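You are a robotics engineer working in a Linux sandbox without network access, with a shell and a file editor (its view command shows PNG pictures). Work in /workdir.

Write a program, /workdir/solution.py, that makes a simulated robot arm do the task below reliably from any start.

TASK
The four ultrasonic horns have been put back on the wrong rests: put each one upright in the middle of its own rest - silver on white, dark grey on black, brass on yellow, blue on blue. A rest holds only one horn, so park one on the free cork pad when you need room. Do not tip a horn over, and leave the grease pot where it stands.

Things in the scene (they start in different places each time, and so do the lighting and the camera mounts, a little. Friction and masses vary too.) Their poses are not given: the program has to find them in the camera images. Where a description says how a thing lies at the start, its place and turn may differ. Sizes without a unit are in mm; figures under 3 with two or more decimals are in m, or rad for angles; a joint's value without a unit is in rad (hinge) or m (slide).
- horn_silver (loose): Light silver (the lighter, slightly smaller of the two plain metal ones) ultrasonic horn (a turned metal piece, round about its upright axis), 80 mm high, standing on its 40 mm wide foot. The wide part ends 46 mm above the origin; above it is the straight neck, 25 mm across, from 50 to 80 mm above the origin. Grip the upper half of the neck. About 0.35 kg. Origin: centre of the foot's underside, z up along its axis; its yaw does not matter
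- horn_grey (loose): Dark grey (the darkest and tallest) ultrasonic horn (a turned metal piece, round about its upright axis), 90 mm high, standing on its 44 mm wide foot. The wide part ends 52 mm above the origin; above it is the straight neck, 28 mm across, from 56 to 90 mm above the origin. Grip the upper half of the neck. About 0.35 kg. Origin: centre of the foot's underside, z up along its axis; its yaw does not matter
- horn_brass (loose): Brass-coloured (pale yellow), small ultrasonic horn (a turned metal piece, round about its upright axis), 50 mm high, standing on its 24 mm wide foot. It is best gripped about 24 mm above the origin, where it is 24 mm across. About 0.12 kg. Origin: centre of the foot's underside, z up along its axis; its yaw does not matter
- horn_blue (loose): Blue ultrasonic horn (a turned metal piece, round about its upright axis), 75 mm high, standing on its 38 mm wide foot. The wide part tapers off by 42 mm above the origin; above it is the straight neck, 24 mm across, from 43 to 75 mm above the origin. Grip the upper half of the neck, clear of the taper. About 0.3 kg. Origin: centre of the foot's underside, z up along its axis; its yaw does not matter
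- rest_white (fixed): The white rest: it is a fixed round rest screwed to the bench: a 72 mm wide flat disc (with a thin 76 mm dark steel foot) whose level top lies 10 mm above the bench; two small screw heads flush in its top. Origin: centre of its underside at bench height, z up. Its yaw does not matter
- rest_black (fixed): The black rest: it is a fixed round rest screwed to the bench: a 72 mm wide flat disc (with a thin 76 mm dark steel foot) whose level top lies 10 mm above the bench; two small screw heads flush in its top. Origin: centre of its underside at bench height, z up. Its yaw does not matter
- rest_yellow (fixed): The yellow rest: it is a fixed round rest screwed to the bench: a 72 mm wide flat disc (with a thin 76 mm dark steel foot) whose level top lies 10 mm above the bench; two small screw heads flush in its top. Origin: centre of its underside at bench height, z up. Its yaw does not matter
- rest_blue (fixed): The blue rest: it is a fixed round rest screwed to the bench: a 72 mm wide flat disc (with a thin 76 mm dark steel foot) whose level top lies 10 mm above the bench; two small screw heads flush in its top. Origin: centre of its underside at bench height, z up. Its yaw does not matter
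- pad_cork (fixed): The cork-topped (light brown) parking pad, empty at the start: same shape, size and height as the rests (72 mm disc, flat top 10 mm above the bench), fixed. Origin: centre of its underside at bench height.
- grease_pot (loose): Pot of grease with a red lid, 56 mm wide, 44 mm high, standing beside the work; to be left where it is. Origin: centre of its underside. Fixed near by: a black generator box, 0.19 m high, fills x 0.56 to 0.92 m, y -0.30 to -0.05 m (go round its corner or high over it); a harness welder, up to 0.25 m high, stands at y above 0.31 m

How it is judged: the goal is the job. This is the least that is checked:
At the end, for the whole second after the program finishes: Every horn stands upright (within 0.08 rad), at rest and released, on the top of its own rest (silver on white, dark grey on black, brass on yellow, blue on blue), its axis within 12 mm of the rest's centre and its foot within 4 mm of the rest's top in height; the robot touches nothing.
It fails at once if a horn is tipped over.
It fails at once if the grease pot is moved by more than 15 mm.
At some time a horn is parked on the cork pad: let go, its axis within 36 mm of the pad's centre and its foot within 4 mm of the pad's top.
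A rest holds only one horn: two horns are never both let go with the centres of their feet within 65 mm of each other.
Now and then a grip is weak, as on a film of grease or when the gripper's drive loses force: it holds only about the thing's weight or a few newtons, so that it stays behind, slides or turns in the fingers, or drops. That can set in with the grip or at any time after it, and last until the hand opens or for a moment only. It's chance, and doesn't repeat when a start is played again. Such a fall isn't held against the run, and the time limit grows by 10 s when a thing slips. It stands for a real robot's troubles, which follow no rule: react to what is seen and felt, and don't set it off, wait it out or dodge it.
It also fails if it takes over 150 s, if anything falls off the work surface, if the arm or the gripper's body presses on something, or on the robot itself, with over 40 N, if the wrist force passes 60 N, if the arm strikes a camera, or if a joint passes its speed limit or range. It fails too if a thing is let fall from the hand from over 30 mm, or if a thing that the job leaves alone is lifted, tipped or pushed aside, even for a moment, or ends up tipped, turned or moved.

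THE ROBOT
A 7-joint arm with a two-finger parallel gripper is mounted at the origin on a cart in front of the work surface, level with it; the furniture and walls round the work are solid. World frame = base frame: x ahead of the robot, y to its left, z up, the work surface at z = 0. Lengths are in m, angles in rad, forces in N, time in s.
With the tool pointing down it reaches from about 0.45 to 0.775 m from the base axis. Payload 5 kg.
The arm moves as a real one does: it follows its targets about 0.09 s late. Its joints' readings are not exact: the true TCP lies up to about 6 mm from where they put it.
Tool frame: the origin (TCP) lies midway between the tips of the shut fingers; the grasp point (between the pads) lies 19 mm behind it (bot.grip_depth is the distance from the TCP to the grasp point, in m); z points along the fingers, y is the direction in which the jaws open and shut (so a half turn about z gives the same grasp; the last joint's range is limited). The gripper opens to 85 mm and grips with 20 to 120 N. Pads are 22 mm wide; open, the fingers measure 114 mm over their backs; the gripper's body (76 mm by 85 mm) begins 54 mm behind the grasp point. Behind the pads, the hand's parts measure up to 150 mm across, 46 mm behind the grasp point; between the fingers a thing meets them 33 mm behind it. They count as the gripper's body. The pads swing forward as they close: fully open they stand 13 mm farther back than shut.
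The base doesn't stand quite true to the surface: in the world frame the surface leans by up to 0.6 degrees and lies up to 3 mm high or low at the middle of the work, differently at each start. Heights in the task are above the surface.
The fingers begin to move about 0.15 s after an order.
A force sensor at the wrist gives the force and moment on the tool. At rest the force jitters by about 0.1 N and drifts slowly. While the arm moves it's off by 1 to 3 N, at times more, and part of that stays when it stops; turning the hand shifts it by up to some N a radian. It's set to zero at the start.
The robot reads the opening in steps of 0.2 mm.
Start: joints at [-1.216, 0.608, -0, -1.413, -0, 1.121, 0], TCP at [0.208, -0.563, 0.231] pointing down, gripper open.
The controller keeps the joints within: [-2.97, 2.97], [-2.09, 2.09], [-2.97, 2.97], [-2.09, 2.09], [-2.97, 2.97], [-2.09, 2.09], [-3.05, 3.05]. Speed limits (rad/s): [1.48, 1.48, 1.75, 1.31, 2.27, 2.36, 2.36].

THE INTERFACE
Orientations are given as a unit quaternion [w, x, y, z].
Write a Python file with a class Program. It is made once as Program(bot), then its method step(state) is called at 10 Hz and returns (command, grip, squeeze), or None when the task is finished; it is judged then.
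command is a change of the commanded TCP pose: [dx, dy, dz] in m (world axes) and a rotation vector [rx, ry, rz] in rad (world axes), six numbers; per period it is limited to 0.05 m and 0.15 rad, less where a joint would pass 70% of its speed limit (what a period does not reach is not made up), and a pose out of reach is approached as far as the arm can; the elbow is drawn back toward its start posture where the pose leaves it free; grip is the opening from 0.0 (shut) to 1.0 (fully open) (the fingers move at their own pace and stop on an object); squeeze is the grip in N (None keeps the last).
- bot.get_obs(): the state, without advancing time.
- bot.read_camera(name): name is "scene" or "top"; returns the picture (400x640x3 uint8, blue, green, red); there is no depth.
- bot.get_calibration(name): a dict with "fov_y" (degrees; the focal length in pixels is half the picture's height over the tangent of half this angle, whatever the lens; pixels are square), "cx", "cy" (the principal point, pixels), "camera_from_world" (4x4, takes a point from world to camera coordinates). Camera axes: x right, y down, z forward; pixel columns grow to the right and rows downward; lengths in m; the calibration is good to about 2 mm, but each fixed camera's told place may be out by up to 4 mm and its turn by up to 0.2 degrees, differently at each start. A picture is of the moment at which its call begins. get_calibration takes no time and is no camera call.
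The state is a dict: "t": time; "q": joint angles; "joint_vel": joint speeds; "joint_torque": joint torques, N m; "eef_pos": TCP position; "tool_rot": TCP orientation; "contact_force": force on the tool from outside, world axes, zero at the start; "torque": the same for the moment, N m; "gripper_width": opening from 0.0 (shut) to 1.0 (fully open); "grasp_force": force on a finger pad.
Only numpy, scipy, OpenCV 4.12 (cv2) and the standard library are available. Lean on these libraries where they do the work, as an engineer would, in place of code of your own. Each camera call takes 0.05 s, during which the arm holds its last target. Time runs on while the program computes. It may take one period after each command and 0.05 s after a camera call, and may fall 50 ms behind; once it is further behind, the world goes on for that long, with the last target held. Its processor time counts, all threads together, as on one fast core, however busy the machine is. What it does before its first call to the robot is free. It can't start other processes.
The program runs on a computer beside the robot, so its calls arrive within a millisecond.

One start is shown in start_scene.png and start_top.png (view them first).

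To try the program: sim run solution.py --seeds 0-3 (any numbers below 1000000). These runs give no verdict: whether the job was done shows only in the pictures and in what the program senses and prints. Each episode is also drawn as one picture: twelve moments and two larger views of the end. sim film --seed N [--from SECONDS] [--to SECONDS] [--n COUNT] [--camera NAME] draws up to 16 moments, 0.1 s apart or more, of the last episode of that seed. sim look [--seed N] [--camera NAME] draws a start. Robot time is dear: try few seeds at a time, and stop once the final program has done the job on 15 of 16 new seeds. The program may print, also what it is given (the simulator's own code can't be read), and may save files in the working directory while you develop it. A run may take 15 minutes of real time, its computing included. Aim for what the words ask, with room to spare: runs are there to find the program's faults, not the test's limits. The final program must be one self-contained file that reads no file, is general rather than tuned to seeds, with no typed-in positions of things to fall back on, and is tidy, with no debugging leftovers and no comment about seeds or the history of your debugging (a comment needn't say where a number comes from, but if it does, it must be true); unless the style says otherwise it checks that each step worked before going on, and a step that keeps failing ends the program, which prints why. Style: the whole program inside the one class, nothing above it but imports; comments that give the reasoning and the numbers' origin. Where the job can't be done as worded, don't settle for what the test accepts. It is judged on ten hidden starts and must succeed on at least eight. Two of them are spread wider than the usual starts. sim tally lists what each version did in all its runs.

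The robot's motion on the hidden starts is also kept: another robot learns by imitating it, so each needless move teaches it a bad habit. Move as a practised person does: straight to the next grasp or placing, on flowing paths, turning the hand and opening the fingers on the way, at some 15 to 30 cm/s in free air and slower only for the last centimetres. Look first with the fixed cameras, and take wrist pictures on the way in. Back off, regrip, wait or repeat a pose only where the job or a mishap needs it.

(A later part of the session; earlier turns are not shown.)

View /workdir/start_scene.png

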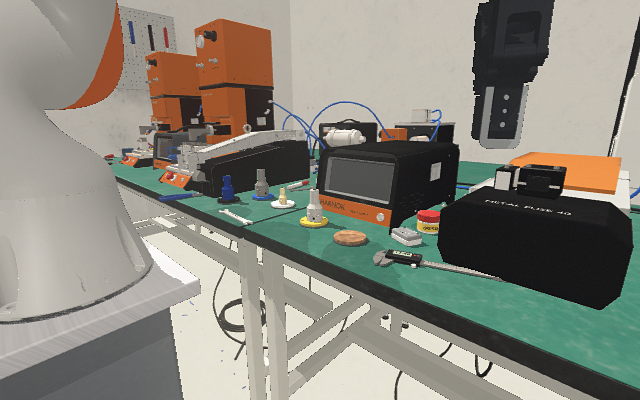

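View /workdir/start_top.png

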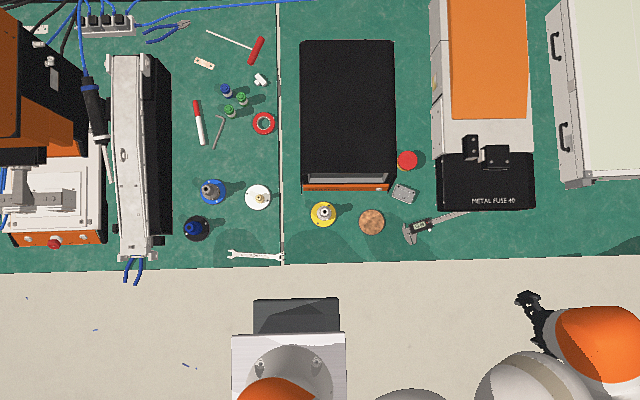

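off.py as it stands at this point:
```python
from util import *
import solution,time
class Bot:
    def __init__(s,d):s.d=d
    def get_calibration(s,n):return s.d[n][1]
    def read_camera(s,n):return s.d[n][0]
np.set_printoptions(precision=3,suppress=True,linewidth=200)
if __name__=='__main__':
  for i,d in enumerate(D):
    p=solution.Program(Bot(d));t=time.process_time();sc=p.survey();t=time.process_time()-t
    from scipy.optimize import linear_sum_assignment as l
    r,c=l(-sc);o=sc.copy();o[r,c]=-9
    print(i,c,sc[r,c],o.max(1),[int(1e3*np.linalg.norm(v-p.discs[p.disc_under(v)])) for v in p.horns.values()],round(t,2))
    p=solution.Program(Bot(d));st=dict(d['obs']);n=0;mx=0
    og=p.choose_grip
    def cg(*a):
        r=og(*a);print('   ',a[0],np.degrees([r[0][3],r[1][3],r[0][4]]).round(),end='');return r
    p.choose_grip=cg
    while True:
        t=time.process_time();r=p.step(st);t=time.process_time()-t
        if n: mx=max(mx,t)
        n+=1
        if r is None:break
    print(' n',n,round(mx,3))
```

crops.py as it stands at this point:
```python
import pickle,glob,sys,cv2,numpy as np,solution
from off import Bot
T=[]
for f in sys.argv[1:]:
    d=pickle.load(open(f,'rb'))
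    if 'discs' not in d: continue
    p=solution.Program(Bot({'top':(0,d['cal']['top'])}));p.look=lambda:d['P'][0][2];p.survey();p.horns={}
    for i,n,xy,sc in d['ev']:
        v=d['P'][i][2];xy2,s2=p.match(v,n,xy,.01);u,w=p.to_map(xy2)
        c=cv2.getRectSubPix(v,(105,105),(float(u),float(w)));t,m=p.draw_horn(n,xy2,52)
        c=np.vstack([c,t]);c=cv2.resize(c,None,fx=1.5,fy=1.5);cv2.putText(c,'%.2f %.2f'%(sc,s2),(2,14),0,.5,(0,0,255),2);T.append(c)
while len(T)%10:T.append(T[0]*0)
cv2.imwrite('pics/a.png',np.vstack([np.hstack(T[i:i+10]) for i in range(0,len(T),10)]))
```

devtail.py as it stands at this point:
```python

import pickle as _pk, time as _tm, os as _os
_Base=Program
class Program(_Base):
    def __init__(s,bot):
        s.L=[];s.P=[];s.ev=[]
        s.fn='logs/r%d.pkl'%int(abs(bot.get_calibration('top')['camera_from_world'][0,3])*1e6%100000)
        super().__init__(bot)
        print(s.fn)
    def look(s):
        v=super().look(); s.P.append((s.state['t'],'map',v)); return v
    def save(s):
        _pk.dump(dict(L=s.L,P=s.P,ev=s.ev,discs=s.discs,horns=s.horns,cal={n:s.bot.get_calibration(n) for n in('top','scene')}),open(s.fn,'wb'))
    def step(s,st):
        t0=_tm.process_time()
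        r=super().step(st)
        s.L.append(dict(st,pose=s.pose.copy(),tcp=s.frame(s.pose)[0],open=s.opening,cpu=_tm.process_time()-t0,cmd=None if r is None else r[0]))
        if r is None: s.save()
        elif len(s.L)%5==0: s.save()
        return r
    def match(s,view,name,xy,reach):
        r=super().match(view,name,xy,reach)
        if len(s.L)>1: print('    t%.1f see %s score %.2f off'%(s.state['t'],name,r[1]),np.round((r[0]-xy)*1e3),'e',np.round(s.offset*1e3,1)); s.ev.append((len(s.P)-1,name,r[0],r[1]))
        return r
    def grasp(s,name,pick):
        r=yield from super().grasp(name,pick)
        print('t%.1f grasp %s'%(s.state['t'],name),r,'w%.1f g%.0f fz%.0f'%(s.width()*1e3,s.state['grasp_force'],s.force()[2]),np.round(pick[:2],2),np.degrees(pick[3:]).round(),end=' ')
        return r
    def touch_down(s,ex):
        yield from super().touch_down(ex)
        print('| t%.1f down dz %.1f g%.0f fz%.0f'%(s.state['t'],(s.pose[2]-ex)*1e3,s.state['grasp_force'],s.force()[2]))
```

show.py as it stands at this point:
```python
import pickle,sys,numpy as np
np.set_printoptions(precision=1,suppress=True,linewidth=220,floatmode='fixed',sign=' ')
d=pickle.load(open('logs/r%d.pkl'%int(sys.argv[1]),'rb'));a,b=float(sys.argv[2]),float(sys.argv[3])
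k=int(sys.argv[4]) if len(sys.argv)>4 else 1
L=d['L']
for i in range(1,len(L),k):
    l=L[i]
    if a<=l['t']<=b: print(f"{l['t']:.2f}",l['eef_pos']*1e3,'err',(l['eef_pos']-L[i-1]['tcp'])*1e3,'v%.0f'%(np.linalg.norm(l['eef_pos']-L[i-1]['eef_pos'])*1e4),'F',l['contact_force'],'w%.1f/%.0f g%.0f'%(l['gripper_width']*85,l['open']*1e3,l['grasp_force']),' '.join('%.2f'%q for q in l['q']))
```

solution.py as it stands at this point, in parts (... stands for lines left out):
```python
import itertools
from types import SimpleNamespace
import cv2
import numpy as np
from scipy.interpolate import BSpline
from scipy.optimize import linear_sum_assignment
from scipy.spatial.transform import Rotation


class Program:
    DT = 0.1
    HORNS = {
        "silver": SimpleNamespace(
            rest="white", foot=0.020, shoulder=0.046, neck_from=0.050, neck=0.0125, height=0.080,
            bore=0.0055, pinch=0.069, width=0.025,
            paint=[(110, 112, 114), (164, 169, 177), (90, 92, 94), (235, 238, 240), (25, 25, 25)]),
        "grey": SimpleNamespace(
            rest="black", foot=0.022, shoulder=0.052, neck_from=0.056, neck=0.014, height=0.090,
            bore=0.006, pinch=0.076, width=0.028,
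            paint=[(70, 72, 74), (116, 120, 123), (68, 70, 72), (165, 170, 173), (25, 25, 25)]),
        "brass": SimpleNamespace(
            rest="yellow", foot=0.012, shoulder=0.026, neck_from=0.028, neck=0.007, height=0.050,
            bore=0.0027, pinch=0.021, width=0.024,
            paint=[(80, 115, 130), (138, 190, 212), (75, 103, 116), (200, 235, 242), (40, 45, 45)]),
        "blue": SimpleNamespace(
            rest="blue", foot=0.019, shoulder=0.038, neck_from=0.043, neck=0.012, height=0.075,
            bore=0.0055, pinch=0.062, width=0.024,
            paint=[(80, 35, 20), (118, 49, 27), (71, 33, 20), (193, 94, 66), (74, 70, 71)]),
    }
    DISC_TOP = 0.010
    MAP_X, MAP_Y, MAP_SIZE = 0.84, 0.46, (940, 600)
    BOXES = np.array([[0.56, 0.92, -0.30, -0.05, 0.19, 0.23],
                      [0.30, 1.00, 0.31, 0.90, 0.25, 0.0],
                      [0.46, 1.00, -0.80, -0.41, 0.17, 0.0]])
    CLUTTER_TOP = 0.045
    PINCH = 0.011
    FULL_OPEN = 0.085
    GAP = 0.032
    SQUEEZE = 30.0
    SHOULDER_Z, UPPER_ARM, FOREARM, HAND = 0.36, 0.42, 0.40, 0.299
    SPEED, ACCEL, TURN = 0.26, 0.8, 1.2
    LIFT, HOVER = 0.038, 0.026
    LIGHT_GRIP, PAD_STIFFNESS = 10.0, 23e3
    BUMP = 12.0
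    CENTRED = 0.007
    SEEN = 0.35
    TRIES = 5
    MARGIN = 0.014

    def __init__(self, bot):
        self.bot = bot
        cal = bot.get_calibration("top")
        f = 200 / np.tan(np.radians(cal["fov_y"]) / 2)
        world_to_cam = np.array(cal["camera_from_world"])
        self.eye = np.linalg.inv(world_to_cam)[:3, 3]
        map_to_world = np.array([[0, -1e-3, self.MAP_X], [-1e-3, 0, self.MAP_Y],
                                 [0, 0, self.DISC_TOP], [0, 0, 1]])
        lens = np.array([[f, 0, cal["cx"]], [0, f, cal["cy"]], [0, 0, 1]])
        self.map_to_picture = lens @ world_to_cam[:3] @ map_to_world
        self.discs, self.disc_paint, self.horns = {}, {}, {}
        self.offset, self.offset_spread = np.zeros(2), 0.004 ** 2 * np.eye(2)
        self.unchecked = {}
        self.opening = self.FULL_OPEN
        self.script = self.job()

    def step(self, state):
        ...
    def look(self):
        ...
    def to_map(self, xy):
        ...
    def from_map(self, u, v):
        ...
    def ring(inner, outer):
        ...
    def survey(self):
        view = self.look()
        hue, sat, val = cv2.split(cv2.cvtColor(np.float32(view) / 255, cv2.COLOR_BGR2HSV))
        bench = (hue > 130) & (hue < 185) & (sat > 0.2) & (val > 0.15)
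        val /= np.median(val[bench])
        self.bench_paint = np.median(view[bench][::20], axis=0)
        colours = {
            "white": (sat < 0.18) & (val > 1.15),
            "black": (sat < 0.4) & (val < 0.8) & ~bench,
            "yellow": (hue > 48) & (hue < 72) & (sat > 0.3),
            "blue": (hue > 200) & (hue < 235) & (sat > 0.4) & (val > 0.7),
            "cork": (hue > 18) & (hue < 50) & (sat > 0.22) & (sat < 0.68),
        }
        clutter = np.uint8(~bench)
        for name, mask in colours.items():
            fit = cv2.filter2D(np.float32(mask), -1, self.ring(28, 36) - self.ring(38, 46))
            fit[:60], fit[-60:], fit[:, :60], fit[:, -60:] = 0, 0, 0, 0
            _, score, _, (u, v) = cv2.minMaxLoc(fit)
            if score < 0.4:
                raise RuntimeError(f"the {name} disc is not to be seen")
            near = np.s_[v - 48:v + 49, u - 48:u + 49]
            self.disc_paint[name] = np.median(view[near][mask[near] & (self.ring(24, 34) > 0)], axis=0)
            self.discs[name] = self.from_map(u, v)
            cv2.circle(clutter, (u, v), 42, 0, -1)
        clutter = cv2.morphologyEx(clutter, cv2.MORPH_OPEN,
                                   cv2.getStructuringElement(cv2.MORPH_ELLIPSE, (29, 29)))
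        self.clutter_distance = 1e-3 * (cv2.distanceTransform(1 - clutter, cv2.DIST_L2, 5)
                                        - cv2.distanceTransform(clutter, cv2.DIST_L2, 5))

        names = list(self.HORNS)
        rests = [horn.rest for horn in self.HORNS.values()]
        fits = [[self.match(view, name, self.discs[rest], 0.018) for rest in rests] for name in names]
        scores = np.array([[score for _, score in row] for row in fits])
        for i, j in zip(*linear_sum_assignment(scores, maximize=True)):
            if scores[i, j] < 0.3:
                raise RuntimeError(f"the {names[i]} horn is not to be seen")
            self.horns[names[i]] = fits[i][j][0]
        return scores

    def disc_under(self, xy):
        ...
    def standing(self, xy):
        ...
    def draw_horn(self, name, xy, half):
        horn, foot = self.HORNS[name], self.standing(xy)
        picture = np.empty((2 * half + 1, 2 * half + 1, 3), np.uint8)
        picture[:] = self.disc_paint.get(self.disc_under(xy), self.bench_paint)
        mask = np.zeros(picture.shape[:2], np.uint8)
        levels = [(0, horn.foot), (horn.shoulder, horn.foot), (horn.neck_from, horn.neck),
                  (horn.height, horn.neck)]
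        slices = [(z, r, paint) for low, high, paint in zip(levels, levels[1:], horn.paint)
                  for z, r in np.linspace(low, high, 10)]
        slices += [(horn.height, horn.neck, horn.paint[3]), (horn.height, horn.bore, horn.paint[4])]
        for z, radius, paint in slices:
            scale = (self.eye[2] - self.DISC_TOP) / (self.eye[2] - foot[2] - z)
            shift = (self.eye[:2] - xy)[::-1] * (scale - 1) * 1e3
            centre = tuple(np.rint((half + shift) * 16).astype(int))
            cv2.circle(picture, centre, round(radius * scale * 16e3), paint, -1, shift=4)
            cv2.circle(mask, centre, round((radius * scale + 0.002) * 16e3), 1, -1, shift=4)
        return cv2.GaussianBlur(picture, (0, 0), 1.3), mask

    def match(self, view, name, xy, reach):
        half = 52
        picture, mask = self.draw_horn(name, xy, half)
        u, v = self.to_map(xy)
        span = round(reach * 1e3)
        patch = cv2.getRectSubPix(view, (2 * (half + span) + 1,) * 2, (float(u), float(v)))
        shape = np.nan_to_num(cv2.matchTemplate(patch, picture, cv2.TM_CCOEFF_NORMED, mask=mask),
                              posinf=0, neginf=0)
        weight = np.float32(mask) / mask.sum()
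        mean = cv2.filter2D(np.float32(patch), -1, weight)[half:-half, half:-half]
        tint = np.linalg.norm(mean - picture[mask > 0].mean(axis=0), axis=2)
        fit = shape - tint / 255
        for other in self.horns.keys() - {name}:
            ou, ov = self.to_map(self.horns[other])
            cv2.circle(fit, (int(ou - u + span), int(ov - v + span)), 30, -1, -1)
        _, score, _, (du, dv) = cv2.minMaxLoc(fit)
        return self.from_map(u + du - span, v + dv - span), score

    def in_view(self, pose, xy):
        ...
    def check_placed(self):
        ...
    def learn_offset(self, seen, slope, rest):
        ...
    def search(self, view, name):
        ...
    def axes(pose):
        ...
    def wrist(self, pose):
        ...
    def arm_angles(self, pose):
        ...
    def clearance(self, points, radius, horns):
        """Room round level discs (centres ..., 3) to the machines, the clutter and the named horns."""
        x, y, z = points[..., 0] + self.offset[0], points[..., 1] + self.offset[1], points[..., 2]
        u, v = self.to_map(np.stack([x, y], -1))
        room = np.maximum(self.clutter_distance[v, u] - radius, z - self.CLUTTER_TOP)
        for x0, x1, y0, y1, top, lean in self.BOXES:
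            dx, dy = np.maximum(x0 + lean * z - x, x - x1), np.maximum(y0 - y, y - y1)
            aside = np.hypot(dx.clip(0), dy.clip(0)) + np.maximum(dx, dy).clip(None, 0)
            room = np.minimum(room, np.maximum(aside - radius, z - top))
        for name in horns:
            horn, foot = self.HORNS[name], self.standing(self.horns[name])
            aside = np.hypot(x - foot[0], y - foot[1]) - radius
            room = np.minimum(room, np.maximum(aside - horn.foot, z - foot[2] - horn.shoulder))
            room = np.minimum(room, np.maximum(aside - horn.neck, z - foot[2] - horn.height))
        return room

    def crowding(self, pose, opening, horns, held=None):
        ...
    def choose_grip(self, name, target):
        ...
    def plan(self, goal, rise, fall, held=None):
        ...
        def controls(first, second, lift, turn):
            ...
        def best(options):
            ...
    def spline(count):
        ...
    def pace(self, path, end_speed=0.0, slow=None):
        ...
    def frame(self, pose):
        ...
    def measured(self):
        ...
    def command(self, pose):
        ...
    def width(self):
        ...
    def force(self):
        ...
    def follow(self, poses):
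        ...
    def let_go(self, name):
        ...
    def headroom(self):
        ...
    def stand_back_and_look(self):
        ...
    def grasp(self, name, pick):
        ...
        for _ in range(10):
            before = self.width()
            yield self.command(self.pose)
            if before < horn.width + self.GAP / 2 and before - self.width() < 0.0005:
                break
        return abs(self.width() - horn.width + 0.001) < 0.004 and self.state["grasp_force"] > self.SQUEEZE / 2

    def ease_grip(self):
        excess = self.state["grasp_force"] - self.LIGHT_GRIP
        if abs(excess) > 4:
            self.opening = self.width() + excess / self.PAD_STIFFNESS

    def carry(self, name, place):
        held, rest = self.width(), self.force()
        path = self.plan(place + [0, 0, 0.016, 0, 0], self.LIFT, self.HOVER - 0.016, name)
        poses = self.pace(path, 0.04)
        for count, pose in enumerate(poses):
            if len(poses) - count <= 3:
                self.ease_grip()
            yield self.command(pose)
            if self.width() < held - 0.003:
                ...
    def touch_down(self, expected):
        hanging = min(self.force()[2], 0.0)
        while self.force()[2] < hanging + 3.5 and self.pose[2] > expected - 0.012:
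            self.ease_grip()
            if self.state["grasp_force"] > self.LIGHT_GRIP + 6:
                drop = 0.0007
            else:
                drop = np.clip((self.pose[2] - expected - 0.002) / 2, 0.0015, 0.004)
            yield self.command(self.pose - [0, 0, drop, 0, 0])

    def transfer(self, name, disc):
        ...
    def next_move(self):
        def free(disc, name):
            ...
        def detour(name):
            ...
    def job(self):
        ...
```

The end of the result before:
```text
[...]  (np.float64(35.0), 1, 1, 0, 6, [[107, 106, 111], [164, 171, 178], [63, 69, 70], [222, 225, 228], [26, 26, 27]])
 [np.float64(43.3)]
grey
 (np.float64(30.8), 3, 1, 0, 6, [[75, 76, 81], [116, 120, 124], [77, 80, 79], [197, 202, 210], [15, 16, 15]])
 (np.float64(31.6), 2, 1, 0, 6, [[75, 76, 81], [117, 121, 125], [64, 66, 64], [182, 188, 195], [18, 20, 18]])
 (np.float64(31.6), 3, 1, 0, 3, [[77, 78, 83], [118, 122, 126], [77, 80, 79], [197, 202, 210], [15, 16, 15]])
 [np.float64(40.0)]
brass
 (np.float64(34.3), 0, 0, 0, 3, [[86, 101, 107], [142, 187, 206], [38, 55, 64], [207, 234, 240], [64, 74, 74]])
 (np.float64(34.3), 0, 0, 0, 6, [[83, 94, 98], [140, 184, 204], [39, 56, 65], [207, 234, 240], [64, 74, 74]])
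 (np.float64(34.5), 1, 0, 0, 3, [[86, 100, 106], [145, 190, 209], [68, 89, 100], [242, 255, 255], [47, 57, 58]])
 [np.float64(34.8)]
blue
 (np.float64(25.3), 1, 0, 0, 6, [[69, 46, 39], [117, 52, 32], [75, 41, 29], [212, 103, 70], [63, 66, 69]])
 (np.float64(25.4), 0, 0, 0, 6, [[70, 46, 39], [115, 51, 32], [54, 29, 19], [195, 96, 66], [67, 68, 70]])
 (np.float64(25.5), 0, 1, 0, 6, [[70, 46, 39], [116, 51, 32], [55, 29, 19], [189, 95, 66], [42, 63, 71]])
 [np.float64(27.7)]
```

```bash
cd /workdir; python3 - <<'E'
s=open('solution.py').read()
a=s.index('        "silver": Simple');b=s.index('    }\n    DISC_TOP')
s=s[:a]+'''        "silver": SimpleNamespace(
            rest="white", foot=0.020, neck=0.0125, neck_from=0.050, height=0.080, width=0.025,
            pinch=0.069, taper_from=0.040, face=0.0105, bore=0.0045,
            paint=[(107, 106, 111), (164, 171, 178), (84, 91, 93), (240, 242, 245), (21, 21, 22)]),
        "grey": SimpleNamespace(
            rest="black", foot=0.022, neck=0.014, neck_from=0.056, height=0.090, width=0.028,
            pinch=0.076, taper_from=0.046, face=0.011, bore=0.005,
            paint=[(75, 76, 81), (116, 120, 124), (77, 80, 79), (197, 202, 210), (15, 16, 15)]),
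        "brass": SimpleNamespace(
            rest="yellow", foot=0.012, neck=0.007, neck_from=0.028, height=0.050, width=0.024,
            pinch=0.021, taper_from=0.023, face=0.007, bore=0.0027,
            paint=[(86, 101, 107), (142, 187, 206), (38, 55, 64), (207, 234, 240), (64, 74, 74)]),
        "blue": SimpleNamespace(
            rest="blue", foot=0.019, neck=0.012, neck_from=0.043, height=0.075, width=0.024,
            pinch=0.062, taper_from=0.032, face=0.011, bore=0.0055,
            paint=[(69, 46, 39), (117, 52, 32), (75, 41, 29), (212, 103, 70), (63, 66, 69)]),
'''+s[b:]
s=s.replace("(horn.shoulder, horn.foot)","(horn.taper_from, horn.foot)").replace("horn.shoulder","horn.neck_from")
s=s.replace("(horn.height, horn.neck, horn.paint[3])","(horn.height, horn.face, horn.paint[3])").replace("(0, 0), 1.3)","(0, 0), 1.0)")
s=s.replace("def match(self, view, name, xy, reach):","def match(self, view, name, xy, reach, shade=0.55):")
s=s.replace("self.discs[rest], 0.018)","self.discs[rest], 0.018, 1.0)")
s=s.replace('''        tint = np.linalg.norm(mean - picture[mask > 0].mean(axis=0), axis=2)
''','''        drawn = picture[mask > 0].mean(axis=0)
        light = np.clip(mean @ drawn / (drawn @ drawn), shade, 1.0)
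        tint = np.linalg.norm(mean - light[..., None] * drawn, axis=2)
''')
s=s.replace("SQUEEZE = 30.0","SQUEEZE = 20.0").replace("10.0, 23e3","10.0, 40e3").replace("SEEN = 0.35","SEEN = 0.45")
a=s.index('    def ease_grip');b=s.index('    def carry')
s=s[:a]+'''    def ease_grip(self):
        excess = self.state["grasp_force"] - self.LIGHT_GRIP
        if self.state["t"] < self.eased_at + 0.25:
            return
        if excess > 2 or (self.opening and excess < -4):
            self.opening = (self.opening or self.width()) + excess / self.PAD_STIFFNESS
            self.eased_at = self.state["t"]

'''+s[b:]
s=s.replace("        self.unchecked = {}\n","        self.unchecked = {}\n        self.eased_at = 0.0\n")
s=s.replace("0.0015, 0.004)","0.0012, 0.004)")
open('solution.py','w').write(s)
E
sed -i 's/def match(s,view,name,xy,reach):/def match(s,view,name,xy,reach,*a):/; s/super().match(view,name,xy,reach)/super().match(view,name,xy,reach,*a)/' devtail.py
sed -i '/p=solution.Program(Bot(d));st=/,$d' off.py; python3 off.py; python3 crops.py logs/r63759.pkl logs/r71793.pkl; cat solution.py devtail.py > dev.py; sim run dev.py --seeds 2-7
```

```text
0 [2 3 1 0] [0.76  0.73  0.806 0.823] [0.376 0.391 0.167 0.26 ] [2, 2, 9, 3] 0.45
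1 [3 2 1 0] [0.789 0.828 0.737 0.882] [0.452 0.498 0.268 0.257] [6, 2, 8, 2] 0.44
2 [2 3 1 0] [0.725 0.736 0.757 0.858] [0.423 0.374 0.168 0.239] [5, 2, 1, 5] 0.43
3 [2 3 0 1] [0.842 0.82  0.76  0.876] [0.435 0.425 0.272 0.105] [3, 3, 3, 2] 0.42
4 [3 2 1 0] [0.848 0.801 0.733 0.832] [0.509 0.411 0.292 0.133] [4, 5, 6, 3] 0.43
5 [2 3 0 1] [0.822 0.813 0.739 0.901] [0.563 0.356 0.202 0.112] [3, 5, 8, 2] 0.42
6 [2 3 0 1] [0.778 0.843 0.786 0.885] [0.461 0.487 0.27  0.219] [2, 3, 9, 1] 0.42
7 [2 3 0 1] [0.815 0.796 0.784 0.839] [0.427 0.48  0.294 0.21 ] [4, 3, 2, 2] 0.42
8 [3 2 0 1] [0.765 0.776 0.805 0.87 ] [0.392 0.564 0.283 0.174] [1, 4, 1, 5] 0.44
9 [3 2 1 0] [0.813 0.814 0.834 0.86 ] [0.417 0.441 0.224 0.175] [2, 3, 8, 4] 0.42
10 [2 3 0 1] [0.726 0.756 0.713 0.777] [0.55  0.225 0.207 0.046] [5, 2, 3, 5] 0.42
11 [2 3 0 1] [0.776 0.75  0.696 0.762] [0.418 0.457 0.256 0.278] [1, 4, 5, 3] 0.42
12 [2 3 0 1] [0.818 0.846 0.798 0.892] [0.503 0.295 0.189 0.083] [5, 2, 3, 5] 0.42
13 [3 2 0 1] [0.825 0.799 0.815 0.875] [0.459 0.546 0.271 0.202] [3, 2, 2, 4] 0.42
14 [3 2 0 1] [0.683 0.703 0.551 0.837] [0.394 0.301 0.178 0.077] [4, 1, 7, 4] 0.42
15 [3 2 1 0] [0.793 0.778 0.832 0.748] [0.557 0.442 0.256 0.125] [2, 4, 8, 2] 0.42
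seed 2: ran (29.41 s, 0.41 s of it while the program computed)
  peaks (forces smoothed over 0.04 s; joint_speed as a share of its limit): {'wrist_N': 29.72, 'joint_speed': 0.58}
  printed:
    logs/r59056.pkl
    t4.1 grasp blue True w23.1 g21 fz3 [0.47 0.02] [-70.   0.] | t6.2 down dz 0.9 g7 fz12
        t8.6 see blue score 0.87 off [4. 3.] e [0. 0.]
    t9.0 grasp silver True w22.4 g20 fz3 [ 0.52 -0.12] [-30.   0.] | t11.2 down dz -1.5 g12 fz27
        t13.5 see silver score 0.66 off [0. 1.] e [3.6 1.3]
    t14.0 grasp brass True w22.4 g22 fz3 [0.61 0.24] [-50.  -5.] | t17.3 down dz -5.1 g9 fz20
        t19.5 see brass score 0.45 off [2. 0.] e [3.5 2. ]
    t19.9 grasp grey True w25.1 g22 fz2 [0.6 0.1] [-30.   0.] | t22.0 down dz -0.3 g9 fz21
        t22.2 see brass score 0.53 off [2. 0.] e [3.5 2. ]
    t24.2 grasp blue True w23.1 g22 fz2 [0.51 0.21] [-60.   0.] | t26.4 down dz -1.5 g9 fz18
        t28.1 see grey score 0.81 off [0. 2.] e [3.6 2.6]
        t28.1 see blue score 0.84 off [0. 0.] e [4.  2.6]
    Every horn stands in the middle of its own rest.
seed 3: ran (35.06 s, 0.41 s of it while the program computed)
  peaks (forces smoothed over 0.04 s; joint_speed as a share of its limit): {'wrist_N': 31.99, 'joint_speed': 0.54}
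  printed:
    logs/r66600.pkl
    t3.4 grasp brass True w22.0 g22 fz3 [ 0.47 -0.24] [-70.   0.] | t5.5 down dz -1.5 g12 fz20
        t7.9 see brass score 0.53 off [0. 0.] e [0. 0.]
    t8.3 grasp silver True w22.4 g19 fz3 [0.52 0.17] [-70.   0.] | t11.3 down dz 0.9 g15 fz28
    t13.5 grasp brass True w22.0 g22 fz5 [ 0.45 -0.11] [-70.   0.] | t16.0 down dz 0.9 g12 fz17
        t16.2 see silver score 0.78 off [0. 0.] e [0. 0.]
    t18.2 grasp blue True w23.1 g21 fz3 [0.43 0.24] [-70.   0.] | t21.2 down dz -2.7 g8 fz15
        t21.4 see brass score 0.78 off [-1.  0.] e [0. 0.]
        t23.5 see blue score 0.82 off [0. 0.] e [-0.3 -0.1]
    t24.0 grasp grey True w25.1 g20 fz3 [0.64 0.1 ] [-70.   0.] | t26.9 down dz -3.9 g13 fz16
        t29.4 see grey score 0.88 off [-1. -1.] e [-0.2 -0.1]
    t29.8 grasp blue True w23.1 g21 fz4 [ 0.45 -0.11] [-70.   0.] | t32.2 down dz 2.1 g7 fz15
        t33.7 see blue score 0.79 off [0. 1.] e [-0.4 -0.2]
    Every horn stands in the middle of its own rest.
seed 4: ran (37.03 s, 0.33 s of it while the program computed)
  peaks (forces smoothed over 0.04 s; joint_speed as a share of its limit): {'wrist_N': 23.88, 'joint_speed': 0.57}
  printed:
    logs/r67136.pkl
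    t4.4 grasp grey True w24.7 g21 fz4 [0.46 0.12] [-70.   0.] | t6.6 down dz -1.5 g10 fz16
        t8.4 see grey score 0.85 off [-2. -1.] e [0. 0.]
    t8.8 grasp blue True w23.3 g21 fz3 [0.51 0.24] [-70.   0.] | t10.9 down dz -1.5 g9 fz18
    t13.1 grasp grey True w24.7 g20 fz2 [0.59 0.13] [-70.   0.] | t15.2 down dz -1.5 g11 fz17
        t15.4 see blue score 0.87 off [0. 1.] e [-1.7 -0.6]
        t17.6 see grey score 0.88 off [0. 0.] e [-1.5 -0.6]
    t18.0 grasp brass True w22.4 g22 fz4 [ 0.47 -0.01] [-70.   0.] | t18.4 down dz 44.7 g15 fz5
    18.4 s: no sound hold on the brass horn
        t19.9 see brass score 0.65 off [ 0. -2.] e [-1.6 -0.6]
    t21.8 grasp brass True w22.2 g23 fz3 [ 0.47 -0.01] [-70.   0.] | t24.1 down dz -1.5 g8 fz11
        t26.4 see brass score 0.74 off [-2.  0.] e [-1.6 -0.6]
    t26.8 grasp silver True w22.6 g20 fz4 [ 0.48 -0.13] [-70.   0.] | t28.9 down dz -1.5 g9 fz17
        t30.9 see silver score 0.87 off [0. 0.] e [-2.  -0.7]
    t31.4 grasp brass True w22.2 g22 fz3 [0.59 0.13] [-70.   0.] | t34.1 down dz -1.5 g10 fz21
        t35.7 see brass score 0.61 off [0. 0.] e [-2.  -0.7]
    Every horn stands in the middle of its own rest.
seed 5: ran (37.73 s, 0.28 s of it while the program computed)
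  peaks (forces smoothed over 0.04 s; joint_speed as a share of its limit): {'wrist_N': 29.27, 'joint_speed': 0.56}
  printed:
    logs/r67372.pkl
    t4.0 grasp brass True w22.4 g23 fz4 [0.44 0.02] [-30.   0.] | t6.7 down dz -2.7 g7 fz14
        t9.5 see brass score 0.70 off [1. 2.] e [0. 0.]
    t10.0 grasp grey True w25.1 g20 fz4 [0.4  0.15] [0. 0.] | t12.3 down dz -2.7 g10 fz22
        t14.6 see grey score 0.89 off [ 0. -1.] e [0.1 1.7]
    t15.0 grasp brass True w22.2 g22 fz4 [ 0.52 -0.22] [0. 0.] | t18.0 down dz 0.9 g12 fz26
    t20.3 grasp silver True w23.1 g20 fz3 [0.55 0.21] [0. 0.] | t23.8 down dz -5.1 g12 fz20
        t24.0 see brass score 0.74 off [ 0. -1.] e [0.2 1.3]
        t26.5 see silver score 0.79 off [0. 1.] e [0.3 1. ]
    t26.9 grasp blue True w23.1 g23 fz2 [0.61 0.12] [0. 0.] | t28.9 down dz -0.3 g8 fz4
        t31.7 see blue score 0.87 off [0. 0.] e [0.2 1.3]
    t32.2 grasp silver True w22.9 g20 fz3 [ 0.51 -0.22] [0. 0.] | t34.9 down dz 2.1 g10 fz15
        t36.4 see silver score 0.81 off [ 0. -1.] e [0.2 1.3]
    Every horn stands in the middle of its own rest.
seed 6: ran (34.32 s, 0.32 s of it while the program computed)
  peaks (forces smoothed over 0.04 s; joint_speed as a share of its limit): {'wrist_N': 23.31, 'joint_speed': 0.55}
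  printed:
    logs/r95436.pkl
    t4.6 grasp brass True w22.6 g22 fz3 [0.55 0.14] [-70. -10.] | t6.7 down dz -1.5 g8 fz16
    t8.9 grasp silver True w23.3 g20 fz4 [0.6  0.24] [-70.   0.] | t11.0 down dz -1.5 g9 fz13
        t12.9 see silver score 0.86 off [1. 0.] e [0. 0.]
    t13.3 grasp brass True w22.6 g22 fz3 [0.48 0.25] [-70. -10.] | t15.4 down dz -1.5 g8 fz15
        t17.6 see brass score 0.85 off [-1.  1.] e [0.7 0.3]
    t18.1 grasp blue True w23.3 g21 fz2 [0.46 0.05] [-70.  -5.] | t20.0 down dz 4.6 g2 fz4
        t23.0 see blue score 0.86 off [-1.  2.] e [0.5 0.2]
    t23.4 grasp grey True w25.1 g20 fz4 [ 0.46 -0.22] [-70.   0.] | t26.0 down dz -1.5 g11 fz21
        t28.0 see grey score 0.88 off [1. 1.] e [0.4 0.1]
    t28.5 grasp blue True w23.3 g22 fz3 [0.48 0.25] [-80.  -5.] | t31.5 down dz 7.3 g1 fz2
        t33.0 see blue score 0.85 off [ 2. -3.] e [0.7 0.2]
    Every horn stands in the middle of its own rest.
seed 7: ran (37.15 s, 0.35 s of it while the program computed)
  peaks (forces smoothed over 0.04 s; joint_speed as a share of its limit): {'wrist_N': 27.71, 'joint_speed': 0.58}
  printed:
    logs/r89205.pkl
    t3.3 grasp blue True w23.3 g21 fz3 [ 0.45 -0.18] [-70.   0.] | t5.5 down dz -0.3 g8 fz15
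    t7.9 grasp grey True w25.1 g21 fz3 [0.63 0.11] [-70.   0.] | t11.1 down dz -5.1 g10 fz3
        t11.3 see blue score 0.89 off [2. 1.] e [0. 0.]
        t13.2 see grey score 0.91 off [ 4. -1.] e [1.7 0.6]
    t13.6 grasp blue True w23.3 g22 fz3 [0.46 0.02] [-70.   0.] | t15.4 down dz 7.3 g1 fz3
        t17.2 see blue score 0.89 off [0. 2.] e [2.4 0.9]
    t17.6 grasp silver True w22.6 g19 fz4 [0.52 0.21] [-70.   0.] | t19.8 down dz 1.1 g8 fz15
        t21.9 see silver score 0.85 off [-1. -1.] e [2.6 0.9]
    t22.3 grasp brass True w22.2 g23 fz6 [0.4  0.23] [-50.   0.] | t22.8 down dz 41.0 g8 fz5
    22.8 s: no sound hold on the brass horn
        t24.8 see brass score 0.83 off [-1.  2.] e [2.3 0.8]
    t27.1 grasp brass True w22.2 g23 fz6 [0.4  0.23] [-50.  -5.] | t29.1 down dz -0.3 g12 fz21
        t31.1 see brass score 0.81 off [1. 1.] e [2.3 0.8]
    t31.6 grasp silver True w22.4 g19 fz5 [0.45 0.01] [-50.   0.] | t33.9 down dz -0.3 g13 fz24
        t35.8 see silver score 0.88 off [-1.  0.] e [2.1 2. ]
    Every horn stands in the middle of its own rest.
seed 2 drawn, picture: /workdir/pics/film_27_2.png
seed 3 drawn, picture: /workdir/pics/film_27_3.png
seed 4 drawn, picture: /workdir/pics/film_27_4.png
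seed 5 drawn, picture: /workdir/pics/film_27_5.png
seed 6 drawn, picture: /workdir/pics/film_27_6.png
seed 7 drawn, picture: /workdir/pics/film_27_7.png
6 run
```

```bash
cd /workdir; sed -i "s|'w%.1f/%.0f g%.0f'|'w%.1f/%.2f g%.1f'|" show.py; for a in "67136 17.6 19.2" "89205 21.9 23.4" "95436 19.2 20.3" "95436 30.6 31.7" "89205 14.6 15.6"; do echo $a; python3 show.py $a | cut -c1-104; done
```

```text
67136 17.6 19.2
17.73 [469.4 -11.4  20.1] err [-0.1 -0.0  0.1] v32 F [ 0.3  0.3 -0.3] w42.8/0.00 g0.0 -0.02 0.73 -0.00 -
17.82 [469.5 -11.4  20.0] err [-0.0  0.0 -0.0] v1 F [ 0.5  0.4  0.3] w28.0/0.00 g0.0 -0.02 0.73 -0.00 -1
17.93 [469.6 -11.4  20.1] err [ 0.0  0.0  0.1] v1 F [-0.2  0.4  4.2] w22.4/0.00 g22.5 -0.02 0.73 -0.00 -
18.02 [469.6 -11.4  20.1] err [ 0.0  0.0  0.1] v0 F [-0.2  0.2  3.8] w22.4/0.00 g22.5 -0.02 0.73 -0.00 -
18.12 [469.4 -11.4  21.2] err [-0.1  0.0 -2.6] v11 F [ 1.1  0.4 -1.0] w22.2/0.00 g17.4 -0.02 0.73 -0.00 
18.23 [469.4 -11.4  27.0] err [-0.2 -0.0 -8.0] v58 F [ 0.6  0.1 -2.1] w22.0/0.00 g15.1 -0.02 0.72 -0.00 
18.32 [469.8 -11.0  38.4] err [ -0.8  -0.8 -10.2] v114 F [-0.6 -0.5  3.0] w20.0/0.00 g15.6 -0.02 0.69 -0
18.43 [471.8  -9.1  49.4] err [-2.4 -3.0 -5.3] v114 F [-1.0 -0.7  4.9] w16.3/56.00 g15.5 -0.02 0.67 -0.0
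18.52 [474.2  -6.4  54.2] err [-0.0 -0.4 -0.4] v60 F [-0.0 -0.4  4.4] w14.9/56.00 g15.5 -0.01 0.66 -0.00
18.62 [474.3  -6.1  54.7] err [ 0.1 -0.0  0.0] v6 F [ 0.2 -0.1 -0.2] w20.6/56.00 g0.0 -0.01 0.66 -0.00 -
18.73 [474.3  -6.1  54.7] err [ 0.0 -0.0  0.0] v1 F [ 0.2 -0.1 -0.0] w35.3/56.00 g0.0 -0.01 0.66 -0.00 -
18.82 [474.2  -6.1  55.9] err [-0.1 -0.0 -2.7] v12 F [ 0.2 -0.0 -1.2] w50.2/56.00 g0.0 -0.01 0.66 -0.00 
18.93 [474.1  -6.0  62.0] err [-0.2 -0.2 -8.4] v61 F [ 0.2  0.5 -0.8] w55.9/56.00 g0.0 -0.01 0.65 -0.00 
19.02 [474.6  -4.7  72.8] err [-0.5 -2.5 -8.5] v109 F [ 0.2  0.0  0.3] w55.9/56.00 g0.0 -0.01 0.63 -0.00
19.12 [ 476.0    1.0   83.3] err [-1.7 -8.4 -7.4] v121 F [-0.1 -0.9 -0.2] w55.9/56.00 g0.0 0.01 0.61 -0.
89205 21.9 23.4
22.00 [ 399.4  228.0   20.1] err [-0.1 -0.0  0.1] v33 F [ 0.2  0.1 -0.1] w42.8/0.00 g0.0 0.47 0.72 0.06 
22.10 [ 399.4  228.1   20.0] err [-0.0 -0.0 -0.0] v1 F [ 0.4  0.2 -0.1] w28.0/0.00 g0.0 0.47 0.72 0.06 -
22.20 [ 399.5  228.1   20.1] err [ 0.0  0.0  0.1] v1 F [-0.8 -0.2  5.8] w22.2/0.00 g22.6 0.47 0.72 0.05 
22.30 [ 399.5  228.1   20.1] err [ 0.0  0.0  0.1] v0 F [-1.2 -0.1  5.6] w22.2/0.00 g22.6 0.48 0.72 0.05 
22.40 [ 399.4  228.0   21.2] err [-0.1 -0.0 -2.5] v11 F [ 0.4  0.0 -1.4] w22.4/0.00 g16.7 0.48 0.72 0.05
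22.50 [ 399.3  228.0   27.0] err [-0.2 -0.1 -7.9] v58 F [-0.1 -0.3 -1.1] w22.6/0.00 g4.9 0.48 0.71 0.05 
22.60 [ 399.8  228.0   38.3] err [ -0.8   0.1 -10.4] v114 F [-0.9 -1.1  1.2] w21.0/0.00 g5.7 0.47 0.68 0
22.70 [ 402.0  227.8   49.5] err [-3.0  0.5 -5.5] v114 F [-0.4 -0.1  2.2] w17.1/0.00 g7.4 0.47 0.66 0.06
22.80 [ 404.9  227.5   53.2] err [-0.1  0.2  2.2] v48 F [ 0.2 -0.3  5.0] w15.9/56.00 g7.9 0.47 0.65 0.06
22.90 [ 405.0  227.3   51.4] err [ 0.1 -0.0  0.4] v18 F [-0.7 -0.3  5.9] w15.9/56.00 g14.1 0.47 0.66 0.0
23.00 [ 405.0  227.3   51.0] err [-0.0  0.0  0.0] v4 F [-0.6 -0.3  0.2] w22.4/56.00 g0.0 0.47 0.66 0.06 
23.10 [ 405.0  227.3   51.0] err [-0.0 -0.0  0.0] v0 F [-0.1 -0.1  0.1] w37.1/56.00 g0.0 0.47 0.66 0.06 
23.20 [ 404.9  227.2   52.2] err [-0.1 -0.0 -2.5] v12 F [ 0.1  0.4 -0.4] w52.0/56.00 g0.0 0.47 0.66 0.06
23.30 [ 404.9  227.1   57.9] err [-0.2  0.1 -7.8] v57 F [-0.5 -0.2 -1.7] w55.9/56.00 g0.0 0.47 0.64 0.06
23.40 [ 405.2  226.1   68.4] err [-0.5  2.1 -8.7] v105 F [-0.4  0.5 -0.9] w55.9/56.00 g0.0 0.46 0.62 0.0
95436 19.2 20.3
19.27 [ 474.1  215.7   93.0] err [ -1.7 -16.4   2.7] v236 F [-0.7  0.5 -3.2] w23.3/23.53 g20.9 0.33 0.66
19.37 [ 476.1  234.8   89.7] err [ -1.3 -11.2   2.4] v194 F [-0.2  0.9 -2.5] w23.3/23.53 g20.9 0.36 0.68
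19.47 [ 477.5  246.8   86.3] err [-0.7 -5.2  2.9] v126 F [-0.5  1.2 -2.3] w23.3/23.53 g20.9 0.38 0.69 0.
19.57 [ 478.0  251.8   81.7] err [-0.2 -0.9  4.6] v68 F [ 0.1  0.7 -1.3] w23.3/23.81 g20.9 0.39 0.71 0.0
19.67 [ 478.0  252.6   77.2] err [-0.2 -0.1  0.9] v45 F [-0.2  0.1 -2.8] w23.5/23.81 g8.3 0.39 0.72 0.06
19.77 [ 478.2  252.7   75.1] err [-0.1 -0.0  2.7] v22 F [ 0.0 -0.4 -2.0] w23.9/23.81 g1.5 0.39 0.72 0.06
19.87 [ 478.2  252.7   71.3] err [-0.0 -0.0  3.0] v37 F [ 0.7  0.4 -2.3] w23.9/23.58 g1.2 0.39 0.73 0.06
19.97 [ 478.2  252.7   67.9] err [-0.0 -0.0  2.2] v35 F [-0.6 -0.1  3.6] w23.9/56.00 g1.7 0.39 0.73 0.06
20.07 [ 478.2  252.7   66.0] err [ 0.0  0.0  0.4] v18 F [-1.6 -0.3  8.8] w23.7/56.00 g4.8 0.39 0.74 0.06
20.17 [ 478.2  252.7   65.8] err [ 0.0  0.0  0.1] v3 F [-0.2  0.2  0.2] w29.6/60.00 g0.0 0.39 0.74 0.06 
20.27 [ 478.1  252.7   66.9] err [-0.1 -0.0 -2.6] v11 F [-0.4  0.3 -0.2] w44.3/60.00 g0.0 0.39 0.73 0.06
95436 30.6 31.7
30.67 [ 504.2 -154.6  146.5] err [ 11.0  15.8   4.3] v257 F [ 0.2  0.7 -2.6] w23.3/0.00 g21.4 -0.33 0.60
30.77 [ 490.2 -174.7  139.7] err [ 11.1  14.3   7.0] v255 F [-0.1 -1.0 -3.2] w23.3/0.00 g21.4 -0.37 0.60
30.87 [ 477.1 -191.9  129.0] err [  8.5  10.4  10.3] v240 F [-1.0 -1.2 -1.8] w23.3/23.55 g21.4 -0.41 0.6
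30.97 [ 467.7 -203.9  113.9] err [  5.4   6.5  13.6] v215 F [-0.7 -1.4 -1.7] w23.3/23.55 g21.4 -0.44 0.6
31.07 [ 462.3 -210.7   96.9] err [  1.9   2.3  12.0] v191 F [-0.7 -1.1 -2.6] w23.3/23.55 g21.4 -0.46 0.6
31.17 [ 460.3 -212.8   83.7] err [ 0.1  0.4  6.6] v136 F [-0.0 -0.5 -4.1] w23.3/23.83 g21.4 -0.47 0.68 -
31.27 [ 459.9 -213.1   77.4] err [-0.2  0.1  1.1] v63 F [-0.1  0.0 -3.7] w23.7/23.83 g7.9 -0.47 0.69 -0.
31.37 [ 460.1 -213.2   75.1] err [-0.1  0.0  2.7] v24 F [-0.4  0.1 -1.6] w23.9/23.83 g1.0 -0.47 0.69 -0.
31.47 [ 460.2 -213.2   71.4] err [ 0.0 -0.0  3.1] v37 F [-0.9 -0.6  2.1] w23.9/56.00 g1.0 -0.47 0.70 -0.
31.57 [ 460.1 -213.2   68.7] err [-0.0  0.0  0.4] v27 F [-0.4 -0.1  1.9] w23.9/56.00 g1.2 -0.47 0.71 -0.
31.67 [ 460.1 -213.2   68.4] err [-0.0  0.0  0.0] v4 F [-0.3 -0.1 -0.2] w29.8/56.00 g0.0 -0.47 0.71 -0.0
89205 14.6 15.6
14.60 [ 561.5   71.5   97.8] err [-15.4  -8.5   1.1] v235 F [ 0.1  0.8 -3.2] w23.3/0.00 g21.4 0.12 0.72 
14.70 [ 581.4   82.3   95.9] err [-14.8  -8.1   2.0] v227 F [-0.4  0.2 -2.1] w23.3/0.00 g21.4 0.13 0.76 
14.80 [ 600.3   92.6   93.1] err [-13.8  -7.6   2.6] v217 F [ 0.2  0.7 -2.1] w23.3/23.54 g21.4 0.14 0.80
14.90 [ 616.5  101.4   89.7] err [-10.0  -5.4   2.4] v188 F [ 1.0  1.1 -2.0] w23.3/23.54 g21.4 0.15 0.84
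15.00 [ 627.2  107.3   86.2] err [-4.9 -2.5  2.8] v126 F [ 0.7  0.8 -2.8] w23.3/23.54 g21.4 0.16 0.87 0.
15.10 [ 631.7  109.7   81.6] err [-0.9 -0.4  4.6] v69 F [ 0.9  0.5 -1.9] w23.3/23.83 g21.4 0.16 0.88 0.0
15.20 [ 632.3  110.1   77.1] err [-0.3 -0.0  0.8] v46 F [ 0.3 -0.1 -3.8] w23.7/23.83 g7.5 0.17 0.89 0.01
15.30 [ 632.6  110.1   75.0] err [-0.1 -0.0  2.7] v21 F [ 0.3 -0.3 -0.8] w23.9/23.83 g0.9 0.17 0.90 0.01
15.40 [ 632.7  110.1   71.4] err [ 0.0 -0.0  3.1] v36 F [-1.3 -0.1  2.9] w23.9/56.00 g1.5 0.17 0.90 0.01
15.50 [ 632.7  110.1   68.7] err [ 0.0 -0.0  0.4] v27 F [-0.3  0.1  2.9] w23.9/56.00 g1.8 0.17 0.91 0.01
15.60 [ 632.6  110.1   68.3] err [ 0.0 -0.0  0.0] v4 F [-0.4  0.0  0.2] w29.8/57.00 g0.0 0.17 0.91 0.01
```

```bash
cd /workdir; python3 crops.py logs/r59056.pkl logs/r66600.pkl logs/r67136.pkl logs/r95436.pkl logs/r89205.pkl; cat > fp.py <<'E'
from off import *
for d in D:
    p=solution.Program(Bot(d));p.survey();v=p.look();H=dict(p.horns);o=[]
    for n in H:
        p.horns={k+'x':x for k,x in H.items()}
        b=max((p.match(v,n,np.array(c),.15)[::-1] for c in([.5,.15],[.47,-.15])),key=lambda r:r[0])
        o.append('%s %.2f %s'%(n,b[0],b[1].round(2)))
    print(o)
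E
python3 fp.py
```

View /workdir/pics/a.png

```text
['silver 0.29 [ 0.39 -0.08]', 'grey 0.26 [ 0.39 -0.08]', 'brass 0.35 [ 0.52 -0.2 ]', 'blue 0.08 [ 0.44 -0.24]']
['silver 0.30 [ 0.38 -0.27]', 'grey 0.23 [ 0.48 -0.22]', 'brass 0.37 [ 0.37 -0.29]', 'blue 0.14 [0.36 0.03]']
['silver 0.29 [ 0.38 -0.02]', 'grey 0.26 [ 0.38 -0.02]', 'brass 0.38 [ 0.41 -0.24]', 'blue 0.13 [0.6  0.07]']
['silver 0.13 [ 0.54 -0.3 ]', 'grey 0.17 [ 0.39 -0.07]', 'brass 0.27 [ 0.54 -0.29]', 'blue 0.08 [0.59 0.29]']
['silver 0.29 [ 0.46 -0.1 ]', 'grey 0.21 [ 0.46 -0.1 ]', 'brass 0.34 [ 0.41 -0.22]', 'blue 0.14 [0.46 0.05]']
['silver 0.17 [0.58 0.09]', 'grey 0.13 [ 0.56 -0.3 ]', 'brass 0.30 [0.59 0.09]', 'blue 0.15 [ 0.58 -0.06]']
['silver 0.33 [0.36 0.  ]', 'grey 0.17 [0.36 0.  ]', 'brass 0.38 [ 0.51 -0.11]', 'blue 0.08 [0.44 0.08]']
['silver 0.26 [ 0.53 -0.26]', 'grey 0.19 [ 0.54 -0.23]', 'brass 0.36 [ 0.54 -0.23]', 'blue 0.07 [ 0.62 -0.07]']
['silver 0.22 [ 0.42 -0.21]', 'grey 0.22 [ 0.4  -0.06]', 'brass 0.39 [ 0.41 -0.2 ]', 'blue 0.16 [0.46 0.04]']
['silver 0.23 [ 0.39 -0.03]', 'grey 0.21 [0.43 0.19]', 'brass 0.34 [0.43 0.2 ]', 'blue 0.19 [0.42 0.2 ]']
['silver 0.22 [ 0.38 -0.25]', 'grey 0.18 [0.61 0.28]', 'brass 0.39 [ 0.36 -0.26]', 'blue 0.15 [0.61 0.28]']
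['silver 0.28 [ 0.51 -0.24]', 'grey 0.21 [ 0.5  -0.24]', 'brass 0.37 [ 0.51 -0.25]', 'blue 0.15 [0.62 0.1 ]']
['silver 0.34 [0.37 0.01]', 'grey 0.18 [ 0.39 -0.06]', 'brass 0.35 [0.62 0.07]', 'blue 0.14 [0.49 0.22]']
['silver 0.25 [ 0.46 -0.03]', 'grey 0.22 [0.5  0.01]', 'brass 0.42 [ 0.53 -0.26]', 'blue 0.08 [ 0.62 -0.06]']
['silver 0.32 [0.38 0.  ]', 'grey 0.24 [0.38 0.  ]', 'brass 0.37 [ 0.43 -0.23]', 'blue 0.16 [0.63 0.11]']
['silver 0.16 [ 0.37 -0.24]', 'grey 0.16 [0.65 0.06]', 'brass 0.30 [0.49 0.14]', 'blue 0.07 [ 0.62 -0.06]']
```

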